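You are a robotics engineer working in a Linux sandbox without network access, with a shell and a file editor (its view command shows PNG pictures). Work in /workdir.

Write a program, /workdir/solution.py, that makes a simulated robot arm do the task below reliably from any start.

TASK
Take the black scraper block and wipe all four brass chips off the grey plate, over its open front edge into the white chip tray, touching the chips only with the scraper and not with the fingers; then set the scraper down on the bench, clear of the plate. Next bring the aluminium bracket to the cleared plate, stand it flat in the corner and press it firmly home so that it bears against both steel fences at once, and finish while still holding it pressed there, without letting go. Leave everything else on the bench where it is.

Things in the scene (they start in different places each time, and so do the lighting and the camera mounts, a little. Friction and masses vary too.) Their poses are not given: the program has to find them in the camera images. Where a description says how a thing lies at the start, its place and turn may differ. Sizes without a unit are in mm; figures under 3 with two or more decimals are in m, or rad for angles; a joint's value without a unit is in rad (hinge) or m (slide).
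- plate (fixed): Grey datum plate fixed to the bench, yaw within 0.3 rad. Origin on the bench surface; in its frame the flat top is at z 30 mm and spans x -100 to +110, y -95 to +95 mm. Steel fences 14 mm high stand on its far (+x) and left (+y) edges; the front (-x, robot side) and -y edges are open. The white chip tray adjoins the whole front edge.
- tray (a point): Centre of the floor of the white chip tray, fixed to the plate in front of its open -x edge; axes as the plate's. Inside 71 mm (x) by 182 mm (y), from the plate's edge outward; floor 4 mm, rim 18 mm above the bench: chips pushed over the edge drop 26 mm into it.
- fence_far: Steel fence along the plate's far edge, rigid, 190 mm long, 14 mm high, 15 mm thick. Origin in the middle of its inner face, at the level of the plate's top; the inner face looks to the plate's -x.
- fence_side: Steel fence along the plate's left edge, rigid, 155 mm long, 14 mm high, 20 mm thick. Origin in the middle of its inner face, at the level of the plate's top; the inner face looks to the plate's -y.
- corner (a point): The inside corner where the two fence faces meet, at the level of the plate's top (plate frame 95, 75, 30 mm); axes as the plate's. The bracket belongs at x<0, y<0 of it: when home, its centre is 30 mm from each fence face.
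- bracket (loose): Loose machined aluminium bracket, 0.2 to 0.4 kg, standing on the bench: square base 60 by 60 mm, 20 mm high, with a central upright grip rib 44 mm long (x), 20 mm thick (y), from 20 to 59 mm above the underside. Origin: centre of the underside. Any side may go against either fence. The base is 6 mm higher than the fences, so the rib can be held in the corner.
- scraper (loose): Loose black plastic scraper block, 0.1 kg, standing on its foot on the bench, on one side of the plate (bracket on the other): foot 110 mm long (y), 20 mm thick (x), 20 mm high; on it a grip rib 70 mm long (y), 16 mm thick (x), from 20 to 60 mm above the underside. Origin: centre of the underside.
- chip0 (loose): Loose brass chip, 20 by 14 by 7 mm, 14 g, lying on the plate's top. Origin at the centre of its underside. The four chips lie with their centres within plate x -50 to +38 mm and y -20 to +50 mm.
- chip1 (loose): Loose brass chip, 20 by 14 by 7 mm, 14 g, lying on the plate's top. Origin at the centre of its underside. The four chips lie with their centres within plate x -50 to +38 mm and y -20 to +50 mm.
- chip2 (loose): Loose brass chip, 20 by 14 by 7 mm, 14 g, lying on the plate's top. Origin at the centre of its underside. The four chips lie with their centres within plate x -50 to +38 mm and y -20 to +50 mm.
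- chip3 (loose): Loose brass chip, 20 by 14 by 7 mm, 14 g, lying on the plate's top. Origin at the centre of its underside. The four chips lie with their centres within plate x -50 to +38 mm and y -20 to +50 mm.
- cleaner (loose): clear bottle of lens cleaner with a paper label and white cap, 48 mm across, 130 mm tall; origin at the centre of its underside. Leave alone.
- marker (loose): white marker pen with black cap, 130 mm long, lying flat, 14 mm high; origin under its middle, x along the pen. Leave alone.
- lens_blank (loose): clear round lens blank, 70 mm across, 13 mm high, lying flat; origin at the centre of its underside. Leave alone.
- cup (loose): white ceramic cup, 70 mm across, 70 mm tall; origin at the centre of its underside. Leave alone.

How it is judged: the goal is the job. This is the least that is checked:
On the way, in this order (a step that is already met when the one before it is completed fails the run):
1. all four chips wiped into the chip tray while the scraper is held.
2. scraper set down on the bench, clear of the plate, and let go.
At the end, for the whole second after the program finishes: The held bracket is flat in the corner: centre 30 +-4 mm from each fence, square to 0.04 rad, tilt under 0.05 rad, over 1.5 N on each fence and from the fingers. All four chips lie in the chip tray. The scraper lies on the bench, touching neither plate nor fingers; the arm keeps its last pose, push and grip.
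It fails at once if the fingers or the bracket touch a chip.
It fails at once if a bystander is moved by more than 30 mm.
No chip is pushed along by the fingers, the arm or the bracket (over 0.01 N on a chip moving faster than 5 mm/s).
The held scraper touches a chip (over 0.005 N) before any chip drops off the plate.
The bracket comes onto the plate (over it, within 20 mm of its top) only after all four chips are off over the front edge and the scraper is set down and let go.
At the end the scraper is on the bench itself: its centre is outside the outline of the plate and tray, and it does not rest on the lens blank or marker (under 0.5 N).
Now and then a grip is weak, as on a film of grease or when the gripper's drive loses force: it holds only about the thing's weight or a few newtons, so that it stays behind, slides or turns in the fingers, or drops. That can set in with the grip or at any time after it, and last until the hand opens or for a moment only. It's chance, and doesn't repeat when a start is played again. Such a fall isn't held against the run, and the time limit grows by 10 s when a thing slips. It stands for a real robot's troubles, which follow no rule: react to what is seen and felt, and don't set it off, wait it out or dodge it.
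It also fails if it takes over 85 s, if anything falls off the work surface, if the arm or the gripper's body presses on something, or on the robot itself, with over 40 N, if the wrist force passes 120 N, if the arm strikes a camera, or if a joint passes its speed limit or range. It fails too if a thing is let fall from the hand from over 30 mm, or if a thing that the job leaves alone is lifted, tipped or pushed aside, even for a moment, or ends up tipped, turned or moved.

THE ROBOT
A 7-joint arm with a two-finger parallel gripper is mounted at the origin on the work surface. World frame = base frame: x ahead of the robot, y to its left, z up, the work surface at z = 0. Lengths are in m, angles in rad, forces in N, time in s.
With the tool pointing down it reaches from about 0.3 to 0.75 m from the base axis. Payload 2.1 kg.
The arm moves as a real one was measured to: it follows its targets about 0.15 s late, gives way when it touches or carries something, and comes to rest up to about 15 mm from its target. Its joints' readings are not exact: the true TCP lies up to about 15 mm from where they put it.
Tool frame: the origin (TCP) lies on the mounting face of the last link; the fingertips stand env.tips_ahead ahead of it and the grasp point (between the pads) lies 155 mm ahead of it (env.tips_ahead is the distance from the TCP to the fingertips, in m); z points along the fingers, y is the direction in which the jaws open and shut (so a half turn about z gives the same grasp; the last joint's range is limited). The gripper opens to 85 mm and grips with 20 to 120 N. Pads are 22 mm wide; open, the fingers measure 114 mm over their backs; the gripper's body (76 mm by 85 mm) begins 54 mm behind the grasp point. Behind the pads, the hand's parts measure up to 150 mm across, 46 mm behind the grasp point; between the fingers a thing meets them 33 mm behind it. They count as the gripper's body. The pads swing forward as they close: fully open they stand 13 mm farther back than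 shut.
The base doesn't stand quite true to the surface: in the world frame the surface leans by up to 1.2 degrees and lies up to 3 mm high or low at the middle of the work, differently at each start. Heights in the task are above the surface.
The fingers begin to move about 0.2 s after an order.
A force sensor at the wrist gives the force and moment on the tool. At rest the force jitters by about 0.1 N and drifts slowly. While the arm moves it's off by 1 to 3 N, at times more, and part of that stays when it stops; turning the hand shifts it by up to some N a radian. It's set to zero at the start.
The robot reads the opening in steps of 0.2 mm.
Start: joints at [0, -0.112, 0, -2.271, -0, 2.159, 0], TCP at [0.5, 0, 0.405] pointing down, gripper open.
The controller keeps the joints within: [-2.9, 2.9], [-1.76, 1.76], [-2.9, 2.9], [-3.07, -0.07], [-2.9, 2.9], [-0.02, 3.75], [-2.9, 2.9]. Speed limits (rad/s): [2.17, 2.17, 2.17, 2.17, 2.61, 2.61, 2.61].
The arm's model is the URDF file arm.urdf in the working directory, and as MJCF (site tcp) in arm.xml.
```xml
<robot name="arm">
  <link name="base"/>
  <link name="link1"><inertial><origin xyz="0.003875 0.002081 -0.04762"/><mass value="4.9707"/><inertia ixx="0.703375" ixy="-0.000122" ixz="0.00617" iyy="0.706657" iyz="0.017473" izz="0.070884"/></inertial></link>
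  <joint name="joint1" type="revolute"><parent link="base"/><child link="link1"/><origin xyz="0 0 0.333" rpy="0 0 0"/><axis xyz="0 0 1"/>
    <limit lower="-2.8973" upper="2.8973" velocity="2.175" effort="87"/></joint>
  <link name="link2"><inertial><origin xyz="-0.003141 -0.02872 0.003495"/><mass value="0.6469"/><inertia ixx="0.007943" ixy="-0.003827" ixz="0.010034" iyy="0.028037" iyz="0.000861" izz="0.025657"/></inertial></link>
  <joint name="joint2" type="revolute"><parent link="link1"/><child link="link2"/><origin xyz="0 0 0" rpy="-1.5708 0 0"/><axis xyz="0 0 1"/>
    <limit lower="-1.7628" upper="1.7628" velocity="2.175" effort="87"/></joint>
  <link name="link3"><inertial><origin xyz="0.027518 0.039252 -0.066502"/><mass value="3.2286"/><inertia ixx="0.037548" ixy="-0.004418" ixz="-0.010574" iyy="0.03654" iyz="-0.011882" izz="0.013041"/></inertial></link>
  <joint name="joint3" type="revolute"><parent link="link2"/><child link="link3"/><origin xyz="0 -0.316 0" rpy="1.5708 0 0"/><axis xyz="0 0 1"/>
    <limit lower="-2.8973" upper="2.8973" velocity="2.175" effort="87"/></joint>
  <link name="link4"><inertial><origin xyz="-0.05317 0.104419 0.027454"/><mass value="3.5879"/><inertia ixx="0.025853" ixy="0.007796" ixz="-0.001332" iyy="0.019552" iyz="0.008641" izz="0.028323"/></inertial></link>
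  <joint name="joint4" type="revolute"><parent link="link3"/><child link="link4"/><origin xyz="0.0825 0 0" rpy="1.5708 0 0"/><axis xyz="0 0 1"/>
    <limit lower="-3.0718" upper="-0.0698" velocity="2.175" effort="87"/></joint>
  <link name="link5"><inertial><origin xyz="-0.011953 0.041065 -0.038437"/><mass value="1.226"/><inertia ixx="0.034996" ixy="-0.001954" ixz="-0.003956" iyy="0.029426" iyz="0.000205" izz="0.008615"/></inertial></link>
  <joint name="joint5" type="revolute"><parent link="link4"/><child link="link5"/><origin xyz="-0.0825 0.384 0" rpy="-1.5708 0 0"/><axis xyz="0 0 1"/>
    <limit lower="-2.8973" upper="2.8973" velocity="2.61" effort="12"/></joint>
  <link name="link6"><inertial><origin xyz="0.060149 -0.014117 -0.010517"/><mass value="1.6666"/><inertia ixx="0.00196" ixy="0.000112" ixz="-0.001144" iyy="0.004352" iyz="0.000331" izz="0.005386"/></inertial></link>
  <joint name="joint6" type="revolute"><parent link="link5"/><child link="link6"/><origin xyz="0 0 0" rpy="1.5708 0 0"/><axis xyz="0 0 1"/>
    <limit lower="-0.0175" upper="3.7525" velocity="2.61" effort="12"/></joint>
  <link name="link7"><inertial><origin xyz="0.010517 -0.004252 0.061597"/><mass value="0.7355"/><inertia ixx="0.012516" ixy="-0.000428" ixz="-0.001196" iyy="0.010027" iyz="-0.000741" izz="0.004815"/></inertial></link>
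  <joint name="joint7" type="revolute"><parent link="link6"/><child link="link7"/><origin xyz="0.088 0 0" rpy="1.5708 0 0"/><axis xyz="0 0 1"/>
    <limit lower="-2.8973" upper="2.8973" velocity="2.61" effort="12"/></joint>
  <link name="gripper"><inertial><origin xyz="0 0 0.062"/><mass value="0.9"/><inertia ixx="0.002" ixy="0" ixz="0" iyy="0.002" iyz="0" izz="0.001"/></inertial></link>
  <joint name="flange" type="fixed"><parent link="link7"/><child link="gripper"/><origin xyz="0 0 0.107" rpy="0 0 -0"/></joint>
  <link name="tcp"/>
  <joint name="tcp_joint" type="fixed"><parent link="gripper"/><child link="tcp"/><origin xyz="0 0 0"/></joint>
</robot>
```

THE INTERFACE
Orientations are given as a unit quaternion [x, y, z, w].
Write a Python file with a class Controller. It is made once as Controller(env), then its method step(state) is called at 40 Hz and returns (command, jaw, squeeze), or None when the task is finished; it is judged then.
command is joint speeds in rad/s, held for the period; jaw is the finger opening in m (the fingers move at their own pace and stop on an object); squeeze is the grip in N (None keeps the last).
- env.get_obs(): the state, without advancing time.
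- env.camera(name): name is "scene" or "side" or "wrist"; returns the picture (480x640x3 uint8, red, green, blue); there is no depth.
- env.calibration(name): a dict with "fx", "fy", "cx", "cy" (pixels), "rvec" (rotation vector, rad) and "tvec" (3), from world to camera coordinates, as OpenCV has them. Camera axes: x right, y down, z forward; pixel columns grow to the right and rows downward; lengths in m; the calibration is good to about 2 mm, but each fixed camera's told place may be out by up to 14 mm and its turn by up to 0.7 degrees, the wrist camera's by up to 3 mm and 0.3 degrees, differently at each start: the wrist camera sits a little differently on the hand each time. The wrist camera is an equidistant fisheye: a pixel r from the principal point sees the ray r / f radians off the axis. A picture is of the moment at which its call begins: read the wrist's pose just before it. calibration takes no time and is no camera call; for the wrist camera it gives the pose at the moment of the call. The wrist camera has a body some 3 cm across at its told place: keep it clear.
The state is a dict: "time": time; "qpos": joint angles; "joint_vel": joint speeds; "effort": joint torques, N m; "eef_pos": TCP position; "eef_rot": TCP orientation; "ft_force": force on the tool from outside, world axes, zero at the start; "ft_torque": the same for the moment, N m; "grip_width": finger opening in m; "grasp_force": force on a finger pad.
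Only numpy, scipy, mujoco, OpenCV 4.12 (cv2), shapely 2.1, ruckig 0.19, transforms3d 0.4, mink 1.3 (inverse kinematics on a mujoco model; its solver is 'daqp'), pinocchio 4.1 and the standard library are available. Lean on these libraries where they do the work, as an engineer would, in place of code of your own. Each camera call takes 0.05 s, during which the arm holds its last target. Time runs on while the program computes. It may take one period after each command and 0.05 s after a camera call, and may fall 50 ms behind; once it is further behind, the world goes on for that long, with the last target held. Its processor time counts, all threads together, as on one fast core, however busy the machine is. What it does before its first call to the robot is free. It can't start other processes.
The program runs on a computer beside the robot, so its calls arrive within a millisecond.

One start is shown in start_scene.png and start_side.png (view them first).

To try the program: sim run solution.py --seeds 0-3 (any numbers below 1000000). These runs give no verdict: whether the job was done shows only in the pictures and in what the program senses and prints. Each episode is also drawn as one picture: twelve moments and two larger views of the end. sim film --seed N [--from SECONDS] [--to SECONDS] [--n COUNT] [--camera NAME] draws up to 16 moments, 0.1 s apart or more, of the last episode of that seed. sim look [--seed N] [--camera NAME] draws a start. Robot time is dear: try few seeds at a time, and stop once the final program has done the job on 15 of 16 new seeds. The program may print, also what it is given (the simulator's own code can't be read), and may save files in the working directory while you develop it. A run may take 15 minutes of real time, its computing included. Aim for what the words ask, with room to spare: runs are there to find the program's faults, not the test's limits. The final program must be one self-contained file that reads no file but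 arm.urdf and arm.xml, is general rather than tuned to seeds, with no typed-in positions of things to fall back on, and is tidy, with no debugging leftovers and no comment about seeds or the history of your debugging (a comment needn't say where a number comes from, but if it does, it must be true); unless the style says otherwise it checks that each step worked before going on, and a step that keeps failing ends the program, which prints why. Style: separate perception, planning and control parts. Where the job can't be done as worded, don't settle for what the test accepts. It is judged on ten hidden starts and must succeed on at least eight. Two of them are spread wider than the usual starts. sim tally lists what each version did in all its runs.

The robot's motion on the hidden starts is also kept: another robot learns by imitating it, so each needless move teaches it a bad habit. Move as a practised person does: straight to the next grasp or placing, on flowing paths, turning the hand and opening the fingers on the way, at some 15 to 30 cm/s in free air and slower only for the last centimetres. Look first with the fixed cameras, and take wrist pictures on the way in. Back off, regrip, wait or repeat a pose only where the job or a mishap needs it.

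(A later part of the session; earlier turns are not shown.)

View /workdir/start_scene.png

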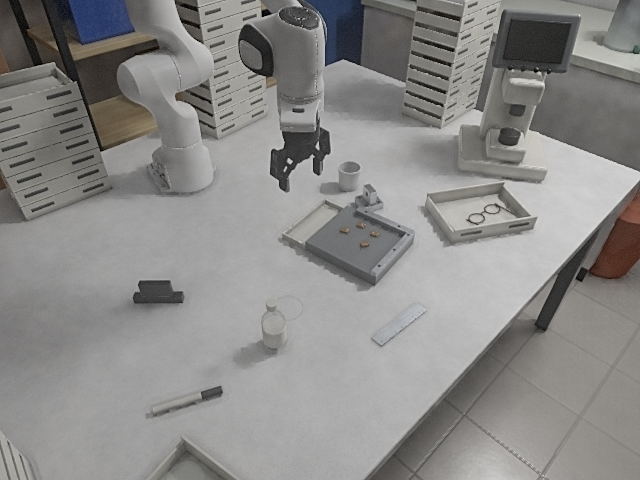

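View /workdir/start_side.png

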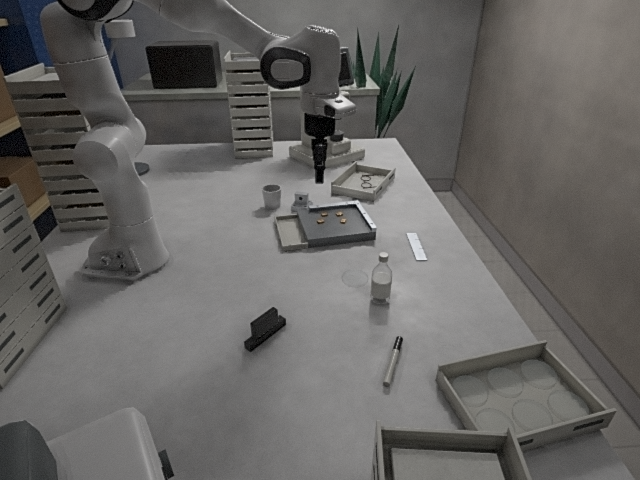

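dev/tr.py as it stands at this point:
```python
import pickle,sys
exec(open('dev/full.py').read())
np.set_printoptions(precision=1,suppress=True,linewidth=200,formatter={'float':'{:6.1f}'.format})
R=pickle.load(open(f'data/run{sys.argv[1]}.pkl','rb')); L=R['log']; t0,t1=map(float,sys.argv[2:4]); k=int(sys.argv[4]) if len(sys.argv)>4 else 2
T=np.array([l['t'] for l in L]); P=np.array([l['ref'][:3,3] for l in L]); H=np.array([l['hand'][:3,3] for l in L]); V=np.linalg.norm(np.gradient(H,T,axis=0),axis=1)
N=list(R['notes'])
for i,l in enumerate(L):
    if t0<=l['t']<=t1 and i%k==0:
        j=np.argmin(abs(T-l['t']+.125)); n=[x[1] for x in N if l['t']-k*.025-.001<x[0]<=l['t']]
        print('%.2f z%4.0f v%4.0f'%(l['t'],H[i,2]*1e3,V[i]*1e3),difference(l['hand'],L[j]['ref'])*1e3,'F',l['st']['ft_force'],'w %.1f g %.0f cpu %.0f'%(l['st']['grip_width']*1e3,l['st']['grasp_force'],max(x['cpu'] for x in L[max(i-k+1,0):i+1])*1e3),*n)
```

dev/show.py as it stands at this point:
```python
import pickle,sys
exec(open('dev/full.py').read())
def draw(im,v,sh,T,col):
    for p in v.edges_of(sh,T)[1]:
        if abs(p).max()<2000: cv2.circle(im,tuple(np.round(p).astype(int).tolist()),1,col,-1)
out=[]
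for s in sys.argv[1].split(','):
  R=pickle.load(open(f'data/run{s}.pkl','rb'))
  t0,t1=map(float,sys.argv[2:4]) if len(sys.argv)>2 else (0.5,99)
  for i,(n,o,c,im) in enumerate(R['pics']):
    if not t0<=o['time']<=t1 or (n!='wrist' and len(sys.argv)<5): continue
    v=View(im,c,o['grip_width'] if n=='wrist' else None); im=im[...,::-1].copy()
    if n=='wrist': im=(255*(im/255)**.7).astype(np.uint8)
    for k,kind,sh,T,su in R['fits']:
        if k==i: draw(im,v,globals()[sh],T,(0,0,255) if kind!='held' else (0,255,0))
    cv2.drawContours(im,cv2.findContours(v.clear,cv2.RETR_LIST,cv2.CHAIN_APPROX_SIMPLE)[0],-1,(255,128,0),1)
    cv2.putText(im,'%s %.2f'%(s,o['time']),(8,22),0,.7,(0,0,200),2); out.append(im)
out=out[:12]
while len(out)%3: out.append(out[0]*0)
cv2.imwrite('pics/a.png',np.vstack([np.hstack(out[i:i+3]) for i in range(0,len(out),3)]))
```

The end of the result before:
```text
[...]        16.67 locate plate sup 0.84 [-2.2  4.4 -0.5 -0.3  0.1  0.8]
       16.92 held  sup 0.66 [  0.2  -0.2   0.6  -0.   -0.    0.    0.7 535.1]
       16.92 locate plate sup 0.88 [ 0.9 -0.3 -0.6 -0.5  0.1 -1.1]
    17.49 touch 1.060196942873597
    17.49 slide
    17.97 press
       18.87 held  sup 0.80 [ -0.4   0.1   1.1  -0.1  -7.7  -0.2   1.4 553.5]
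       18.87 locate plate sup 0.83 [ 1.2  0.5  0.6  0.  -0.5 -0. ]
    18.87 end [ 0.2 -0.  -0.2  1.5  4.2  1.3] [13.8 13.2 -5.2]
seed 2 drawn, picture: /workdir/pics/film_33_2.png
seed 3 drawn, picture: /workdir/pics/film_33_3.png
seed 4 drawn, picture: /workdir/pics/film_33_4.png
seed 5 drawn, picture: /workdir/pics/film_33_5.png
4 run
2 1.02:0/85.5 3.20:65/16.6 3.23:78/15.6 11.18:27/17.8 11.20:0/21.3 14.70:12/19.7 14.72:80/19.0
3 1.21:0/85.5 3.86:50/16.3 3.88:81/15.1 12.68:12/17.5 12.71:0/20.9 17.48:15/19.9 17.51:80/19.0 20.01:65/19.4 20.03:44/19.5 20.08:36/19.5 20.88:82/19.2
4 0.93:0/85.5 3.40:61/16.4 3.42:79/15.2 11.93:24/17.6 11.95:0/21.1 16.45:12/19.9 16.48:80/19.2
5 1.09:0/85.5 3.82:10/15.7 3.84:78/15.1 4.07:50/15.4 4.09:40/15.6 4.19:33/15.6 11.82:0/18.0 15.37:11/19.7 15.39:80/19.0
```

```bash
cd /workdir; python dev/tr.py 3 6.2 7.7 2; echo; python dev/tr.py 2 5.0 6.4 2; echo; python dev/tr.py 5 2.6 4.4 3; echo; python dev/tr.py 5 6.4 7.5 2; python dev/show.py 2,3,4,5 2.5 6.7
```

View /workdir/pics/a.png

```text
6.21 z 201 v 279 [  -0.9    0.2    1.0    2.9   -9.2   -0.3] F [  -2.2   -0.8    0.8] w 15.1 g 81 cpu 1
6.36 z 187 v 239 [  -0.5    6.2   -3.4    3.3   -0.7   -0.1] F [  -1.0    4.1   -2.0] w 15.1 g 81 cpu 63
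6.41 z 181 v 174 [  -2.2    0.4    2.3    1.6    4.4   -0.0] F [  -0.1    4.5   -3.3] w 15.1 g 81 cpu 1
6.46 z 174 v 180 [  -3.4   -4.7   11.1   -0.6    8.7   -0.1] F [  -1.0   -0.7    2.3] w 15.1 g 81 cpu 1
6.56 z 151 v 309 [  -1.4   -3.8    6.4    0.1    6.3   -1.4] F [  -2.5   -0.7    1.2] w 15.1 g 81 cpu 48
6.61 z 135 v 337 [  -0.4   -3.1    3.6    0.3    4.2   -1.1] F [  -0.2    0.8    0.9] w 15.1 g 81 cpu 2
6.66 z 118 v 314 [  -0.0   -1.8    5.7   -0.2    4.2   -0.6] F [  -0.9    3.2   -3.5] w 15.1 g 81 cpu 1
6.71 z 104 v 256 [   0.5   -0.9   -3.3   -0.7    3.7    0.8] F [  -2.0    1.2   -4.1] w 15.1 g 81 cpu 2
6.76 z  93 v 185 [   0.8   -0.2   -5.4   -1.5    2.8    1.8] F [  -0.4    1.3   -3.5] w 15.1 g 81 cpu 2
6.81 z  85 v 114 [   1.1    0.2   -6.2   -2.4    1.7    2.6] F [  -0.9    0.1   -3.7] w 15.1 g 81 cpu 2
6.86 z  81 v  55 [   1.4    0.4   -5.7   -3.2    0.4    3.2] F [  -1.5    0.5   -3.5] w 15.1 g 81 cpu 0
6.91 z  80 v  16 [   1.5    0.4   -4.4   -3.8   -0.6    3.4] F [  -1.1   -0.1   -2.2] w 15.1 g 81 cpu 0
6.96 z  79 v   4 [   1.6    0.4   -2.6   -4.0   -1.4    3.4] F [  -1.7    0.2   -1.1] w 15.1 g 81 cpu 2
7.01 z  79 v   6 [   1.7    0.2   -0.9   -4.1   -2.0    3.1] F [  -1.2   -0.2   -1.1] w 15.1 g 81 cpu 2 touch stroke
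7.06 z  79 v  12 [   1.6    0.0    0.5   -4.2   -2.2    2.9] F [  -1.1   -0.2   -0.8] w 15.1 g 81 cpu 0 touch stroke
7.11 z  78 v  28 [   1.0   -0.1    1.5   -4.4   -1.5    2.8] F [  -0.2    0.1   -0.8] w 15.1 g 81 cpu 1
7.16 z  77 v  42 [  -0.0   -0.4   -2.3   -4.9    1.4    2.8] F [  -1.3   -0.4   -1.4] w 15.1 g 81 cpu 0
7.21 z  76 v  11 [   0.1   -0.5   -3.1   -4.7    1.4    2.7] F [  -0.0    0.4    1.9] w 15.1 g 81 cpu 0
7.26 z  76 v  53 [   0.9   -0.4   -3.0   -4.0   -0.1    2.5] F [   0.5    0.1    0.5] w 15.1 g 81 cpu 1
7.31 z  76 v  83 [   1.6   -0.5   -3.1   -3.3   -0.9    2.5] F [  -0.2   -0.6    0.7] w 15.1 g 81 cpu 0
7.36 z  76 v 105 [   2.2   -0.6   -3.2   -2.6   -1.5    2.6] F [  -0.5   -0.2    0.9] w 15.1 g 81 cpu 2
7.41 z  76 v 114 [   2.6   -0.6   -3.3   -2.1   -1.9    3.2] F [  -0.6   -0.1    0.2] w 15.1 g 81 cpu 1
7.46 z  75 v 121 [   2.7   -0.6   -3.4   -1.9   -1.9    3.8] F [  -1.0   -0.0    1.0] w 15.1 g 81 cpu 0
7.51 z  75 v 126 [   2.5   -0.4   -3.5   -1.7   -1.6    3.3] F [   0.3   -0.2    0.3] w 15.1 g 81 cpu 0
7.56 z  75 v 129 [   2.1   -0.2   -3.6   -1.6   -1.1    2.3] F [  -0.1   -0.7    0.1] w 15.1 g 81 cpu 0
7.61 z  75 v 131 [   1.6    0.0   -3.7   -1.6   -0.5    1.2] F [  -1.5    0.1    0.7] w 15.1 g 81 cpu 1
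7.66 z  75 v 132 [   1.0    0.2   -3.8   -1.5    0.2    0.3] F [  -1.9   -0.8   -0.1] w 15.1 g 81 cpu 1

5.03 z 123 v 267 [   0.1    0.6   -0.2    2.1   -0.2   -0.4] F [  -1.0    0.9   -1.6] w 15.2 g 78 cpu 1
5.12 z 120 v 268 [   0.2    0.2    0.2    2.8   -0.4   -0.9] F [  -0.4   -1.1   -1.0] w 15.2 g 78 cpu 54
5.17 z 118 v 246 [   2.6    6.0   -1.2    2.7   -0.5   -0.5] F [   0.3    2.6   -1.4] w 15.2 g 78 cpu 1
5.22 z 114 v 206 [   0.8    0.6    0.7    2.6   -0.3   -0.7] F [   1.5    3.1   -0.9] w 15.2 g 78 cpu 0
5.28 z 108 v 167 [  -0.0    0.5    0.3    1.6    2.8   -0.8] F [   1.5    3.7    0.1] w 15.2 g 78 cpu 2
5.33 z 102 v 139 [  -1.4   -0.1   -0.1   -0.4    7.7   -0.7] F [   0.8    3.8   -1.6] w 15.2 g 78 cpu 1
5.38 z  96 v 115 [  -2.1   -0.7   -0.3   -2.2    9.6   -0.3] F [  -0.4    3.6   -2.2] w 15.2 g 78 cpu 0
5.42 z  91 v  85 [  -2.0   -1.1   -0.3   -3.8    9.6    0.6] F [  -0.8    2.2   -1.9] w 15.2 g 78 cpu 2
5.47 z  87 v  58 [  -1.4   -1.4   -0.3   -4.9    8.3    0.7] F [  -0.2    1.0   -1.9] w 15.2 g 78 cpu 2
5.53 z  85 v  44 [  -0.9   -1.6   -0.4   -5.6    6.6    0.8] F [  -1.3    1.3   -1.1] w 15.2 g 78 cpu 1
5.58 z  83 v  38 [  -0.4   -1.7   -0.5   -6.0    5.0    1.1] F [  -0.8    1.9   -0.7] w 15.2 g 78 cpu 0
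5.62 z  81 v  36 [  -0.0   -1.5   -0.5   -6.2    3.6    1.4] F [  -0.4    1.5   -0.8] w 15.2 g 78 cpu 1
5.67 z  79 v  35 [   0.2   -1.2   -0.5   -6.0    2.5    1.8] F [  -0.1    1.3   -1.2] w 15.2 g 78 cpu 0
5.72 z  78 v  34 [   0.4   -1.0   -0.5   -5.8    1.6    2.1] F [   0.0    1.2   -0.4] w 15.2 g 78 cpu 1
5.78 z  76 v  32 [   0.6   -0.9   -0.4   -5.6    0.9    2.2] F [  -0.2    1.1   -0.6] w 15.2 g 78 cpu 0
5.83 z  75 v  24 [   0.8   -0.9   -0.2   -5.4    0.3    2.2] F [  -0.6    1.2   -0.1] w 15.2 g 79 cpu 0
5.88 z  74 v   7 [   0.9   -0.8    0.2   -5.2   -0.4    2.2] F [  -0.7    0.5    0.8] w 15.2 g 79 cpu 2
5.92 z  74 v   3 [   1.0   -0.8    0.9   -4.8   -0.8    1.9] F [  -0.6    1.1    0.1] w 15.2 g 78 cpu 0 touch
5.97 z  74 v   2 [   1.1   -0.7    1.1   -4.2   -0.9    1.4] F [  -0.4    1.2   -0.3] w 15.2 g 78 cpu 1 touch
6.03 z  74 v   9 [   0.9   -0.6    0.9   -3.7   -0.4    0.7] F [   0.3    1.5    1.2] w 15.2 g 79 cpu 2
6.08 z  74 v   0 [   0.7   -0.6   -0.3   -3.3   -0.0    0.1] F [  -0.1    0.8    3.8] w 15.2 g 80 cpu 0 stroke
6.12 z  74 v   1 [   0.7   -0.6   -0.3   -2.9    0.0   -0.4] F [   0.1    1.0    3.4] w 15.2 g 80 cpu 1
6.17 z  74 v   1 [   0.7   -0.6   -0.3   -2.7    0.2   -0.8] F [   0.4    0.8    4.3] w 15.2 g 80 cpu 0
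6.22 z  74 v   5 [   1.1   -0.6   -0.3   -2.5   -0.0   -0.7] F [   1.2    0.4    4.6] w 15.2 g 80 cpu 0
6.28 z  73 v  26 [   2.1   -0.7   -0.3   -2.2   -2.1   -0.1] F [   2.3   -0.5    4.6] w 15.2 g 80 cpu 0
6.33 z  73 v  62 [   3.3   -0.7   -0.4   -1.6   -5.0    1.8] F [   2.6    0.6    4.8] w 15.2 g 80 cpu 1
6.38 z  73 v  94 [   4.2   -0.6   -0.3   -1.1   -7.3    4.3] F [   2.2    1.2    4.6] w 15.2 g 80 cpu 0

2.72 z 165 v 291 [  -0.1    0.2    0.2    2.8    1.3   -1.5] F [  -0.1   -1.4    1.8] w 43.9 g 0 cpu 25
2.79 z 160 v 284 [  -2.7    7.5   -1.8    3.3    2.3   24.6] F [  -0.6   -0.0    0.6] w 43.9 g 0 cpu 0
2.87 z 153 v 264 [  -0.1    0.3    0.3    3.6    4.3   -4.8] F [  -2.5   -1.9   -0.3] w 43.9 g 0 cpu 2
2.99 z 135 v 279 [   0.3   -0.2    0.1    4.6    5.2   -8.5] F [  -0.6   -4.0    2.9] w 43.9 g 0 cpu 31
3.07 z 120 v 247 [  -1.2   -3.2    3.9    4.0    5.7   16.8] F [  -3.7   -2.5   -0.8] w 43.9 g 0 cpu 1
3.14 z 106 v 219 [  -1.8    0.4   -0.8    4.2    5.9   10.8] F [  -2.5   -2.6    0.8] w 43.9 g 0 cpu 1
3.22 z  90 v 203 [  -0.8    0.2   -0.2    3.6    4.5    2.7] F [   0.2   -1.8    1.1] w 43.9 g 0 cpu 2
3.29 z  76 v 159 [  -0.1   -0.1    0.2    2.3    3.3   -2.9] F [  -1.5   -2.2    1.4] w 43.9 g 0 cpu 0
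3.37 z  67 v 109 [   0.2   -0.3    0.2    1.1    2.6   -6.1] F [  -0.7   -1.6    0.1] w 43.9 g 0 cpu 1
3.44 z  60 v  78 [   0.1   -0.2   -0.1    0.3    2.2   -7.5] F [  -2.0   -2.4   -0.3] w 43.9 g 0 cpu 1
3.52 z  55 v  46 [  -0.2    0.0   -0.2    0.1    2.2   -6.2] F [  -1.1   -1.7   -1.0] w 43.9 g 0 cpu 1
3.59 z  53 v  12 [  -0.4   -0.0   -0.3    0.1    2.2   -5.4] F [  -1.6   -2.1   -0.6] w 43.9 g 0 cpu 0 close
3.67 z  53 v   1 [  -0.5   -0.1   -0.3   -0.0    2.3   -5.0] F [  -1.1   -1.9   -0.0] w 38.1 g 0 cpu 1 close
3.74 z  53 v   0 [  -0.5   -0.1   -0.3   -0.0    2.3   -4.9] F [  -1.1   -2.3    0.1] w 27.0 g 0 cpu 2
3.82 z  53 v   8 [  -0.5   -0.1   -0.3   -0.1    2.4   -4.9] F [  -1.6   -3.4    3.4] w 15.7 g 10 cpu 2
3.89 z  53 v   1 [  -0.2    0.2    0.2    0.7    1.6   -4.8] F [  -1.6   -2.7   -1.6] w 15.1 g 78 cpu 1 carry
3.97 z  53 v   1 [  -0.2    0.1    0.0    0.6    1.7   -4.8] F [  -1.5   -2.5   -0.8] w 15.1 g 78 cpu 2
4.04 z  53 v  23 [  -0.1    0.3   -0.6    1.2    1.1   -4.7] F [  -0.9   -2.9   -1.3] w 15.1 g 78 cpu 1
4.12 z  57 v  80 [   0.9    1.4   -1.5    4.9   -2.2   -4.6] F [  -1.5   -1.5   -2.6] w 15.6 g 36 cpu 1
4.19 z  65 v 146 [   1.6    2.0   -2.3    6.6   -3.8   -4.3] F [  -1.1   -2.0   -2.1] w 15.6 g 33 cpu 0
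4.27 z  79 v 198 [   1.6    2.0   -2.8    6.3   -3.7   -4.1] F [  -1.2   -1.1   -1.6] w 15.6 g 33 cpu 1
4.34 z  94 v 208 [   1.3    1.7   -2.6    4.9   -3.3   -5.4] F [  -1.2   -1.0    1.2] w 15.6 g 33 cpu 1

6.44 z  95 v 104 [  -1.3    0.2    0.2    1.9   11.6   -1.3] F [  -0.6   -2.0   -2.8] w 15.6 g 33 cpu 0
6.49 z  90 v  74 [  -0.6    0.6   -0.4    2.9    9.4   -1.4] F [  -0.7   -2.9   -2.4] w 15.6 g 33 cpu 0
6.54 z  87 v  55 [  -0.1    0.9   -1.1    3.6    7.4   -1.6] F [  -0.6   -2.3   -2.1] w 15.6 g 33 cpu 1
6.59 z  85 v  44 [   0.2    1.0   -1.6    3.9    5.6   -1.7] F [  -1.3   -1.9   -1.1] w 15.6 g 33 cpu 0
6.64 z  83 v  37 [   0.3    0.9   -1.8    3.9    4.0   -1.8] F [  -0.7   -2.0   -0.8] w 15.6 g 33 cpu 0
6.69 z  81 v  32 [   0.4    1.0   -1.7    3.8    2.7   -1.8] F [  -1.3   -1.8   -0.7] w 15.6 g 33 cpu 0
6.74 z  79 v  28 [   0.4    1.0   -1.4    3.8    1.7   -1.8] F [  -1.7   -3.1   -0.8] w 15.6 g 33 cpu 0
6.79 z  78 v  24 [   0.4    1.0   -1.0    3.8    0.9   -1.9] F [  -1.5   -2.7   -1.4] w 15.6 g 33 cpu 2
6.84 z  77 v  15 [   0.4    1.0   -0.4    3.8    0.2   -1.8] F [  -1.1   -2.5   -1.2] w 15.6 g 33 cpu 1
6.89 z  77 v   2 [   0.5    1.0    0.4    3.8   -0.4   -1.9] F [  -1.3   -2.2   -1.1] w 15.6 g 32 cpu 0
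6.94 z  77 v   0 [   0.6    1.0    1.1    3.9   -0.6   -1.9] F [  -1.4   -2.4   -1.2] w 15.6 g 32 cpu 1 touch
6.99 z  77 v   0 [   0.5    1.0    1.3    3.8   -0.6   -1.9] F [  -1.1   -2.3   -1.1] w 15.6 g 32 cpu 0 touch
7.04 z  77 v   4 [   0.4    1.0    1.2    3.8   -0.3   -1.9] F [  -0.9   -2.0    2.0] w 15.6 g 33 cpu 1
7.09 z  77 v   0 [   0.4    1.0   -0.1    3.8   -0.3   -1.9] F [  -1.0   -2.1    2.5] w 15.6 g 33 cpu 1 stroke
7.14 z  77 v   0 [   0.4    0.9   -0.2    3.7   -0.3   -1.8] F [  -1.0   -1.9    2.3] w 15.6 g 33 cpu 1
7.19 z  77 v   4 [   0.4    0.9   -0.2    3.6   -0.2   -1.6] F [  -0.6   -1.8    3.4] w 15.6 g 33 cpu 0
7.24 z  76 v   9 [   0.7    0.8   -0.4    3.2    0.2   -1.1] F [   0.4   -2.0    3.6] w 15.6 g 33 cpu 1
7.29 z  76 v  29 [   1.5    0.6   -0.5    2.6   -0.7   -0.3] F [   1.3   -2.6    3.8] w 15.6 g 33 cpu 2
7.34 z  76 v  64 [   2.5    0.2   -0.8    2.1   -2.8    0.6] F [   0.8   -2.3    4.1] w 15.6 g 34 cpu 0
7.39 z  75 v  97 [   3.3   -0.3   -1.2    1.7   -4.2    1.5] F [   1.9   -4.1    3.4] w 15.6 g 34 cpu 0
7.44 z  75 v 113 [   3.7   -0.7   -1.6    1.8   -4.8    2.3] F [   0.6   -3.1    3.9] w 15.6 g 34 cpu 1
7.49 z  75 v 120 [   3.7   -0.9   -2.0    2.2   -4.9    2.5] F [   1.6   -2.4    3.3] w 15.6 g 34 cpu 1
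```

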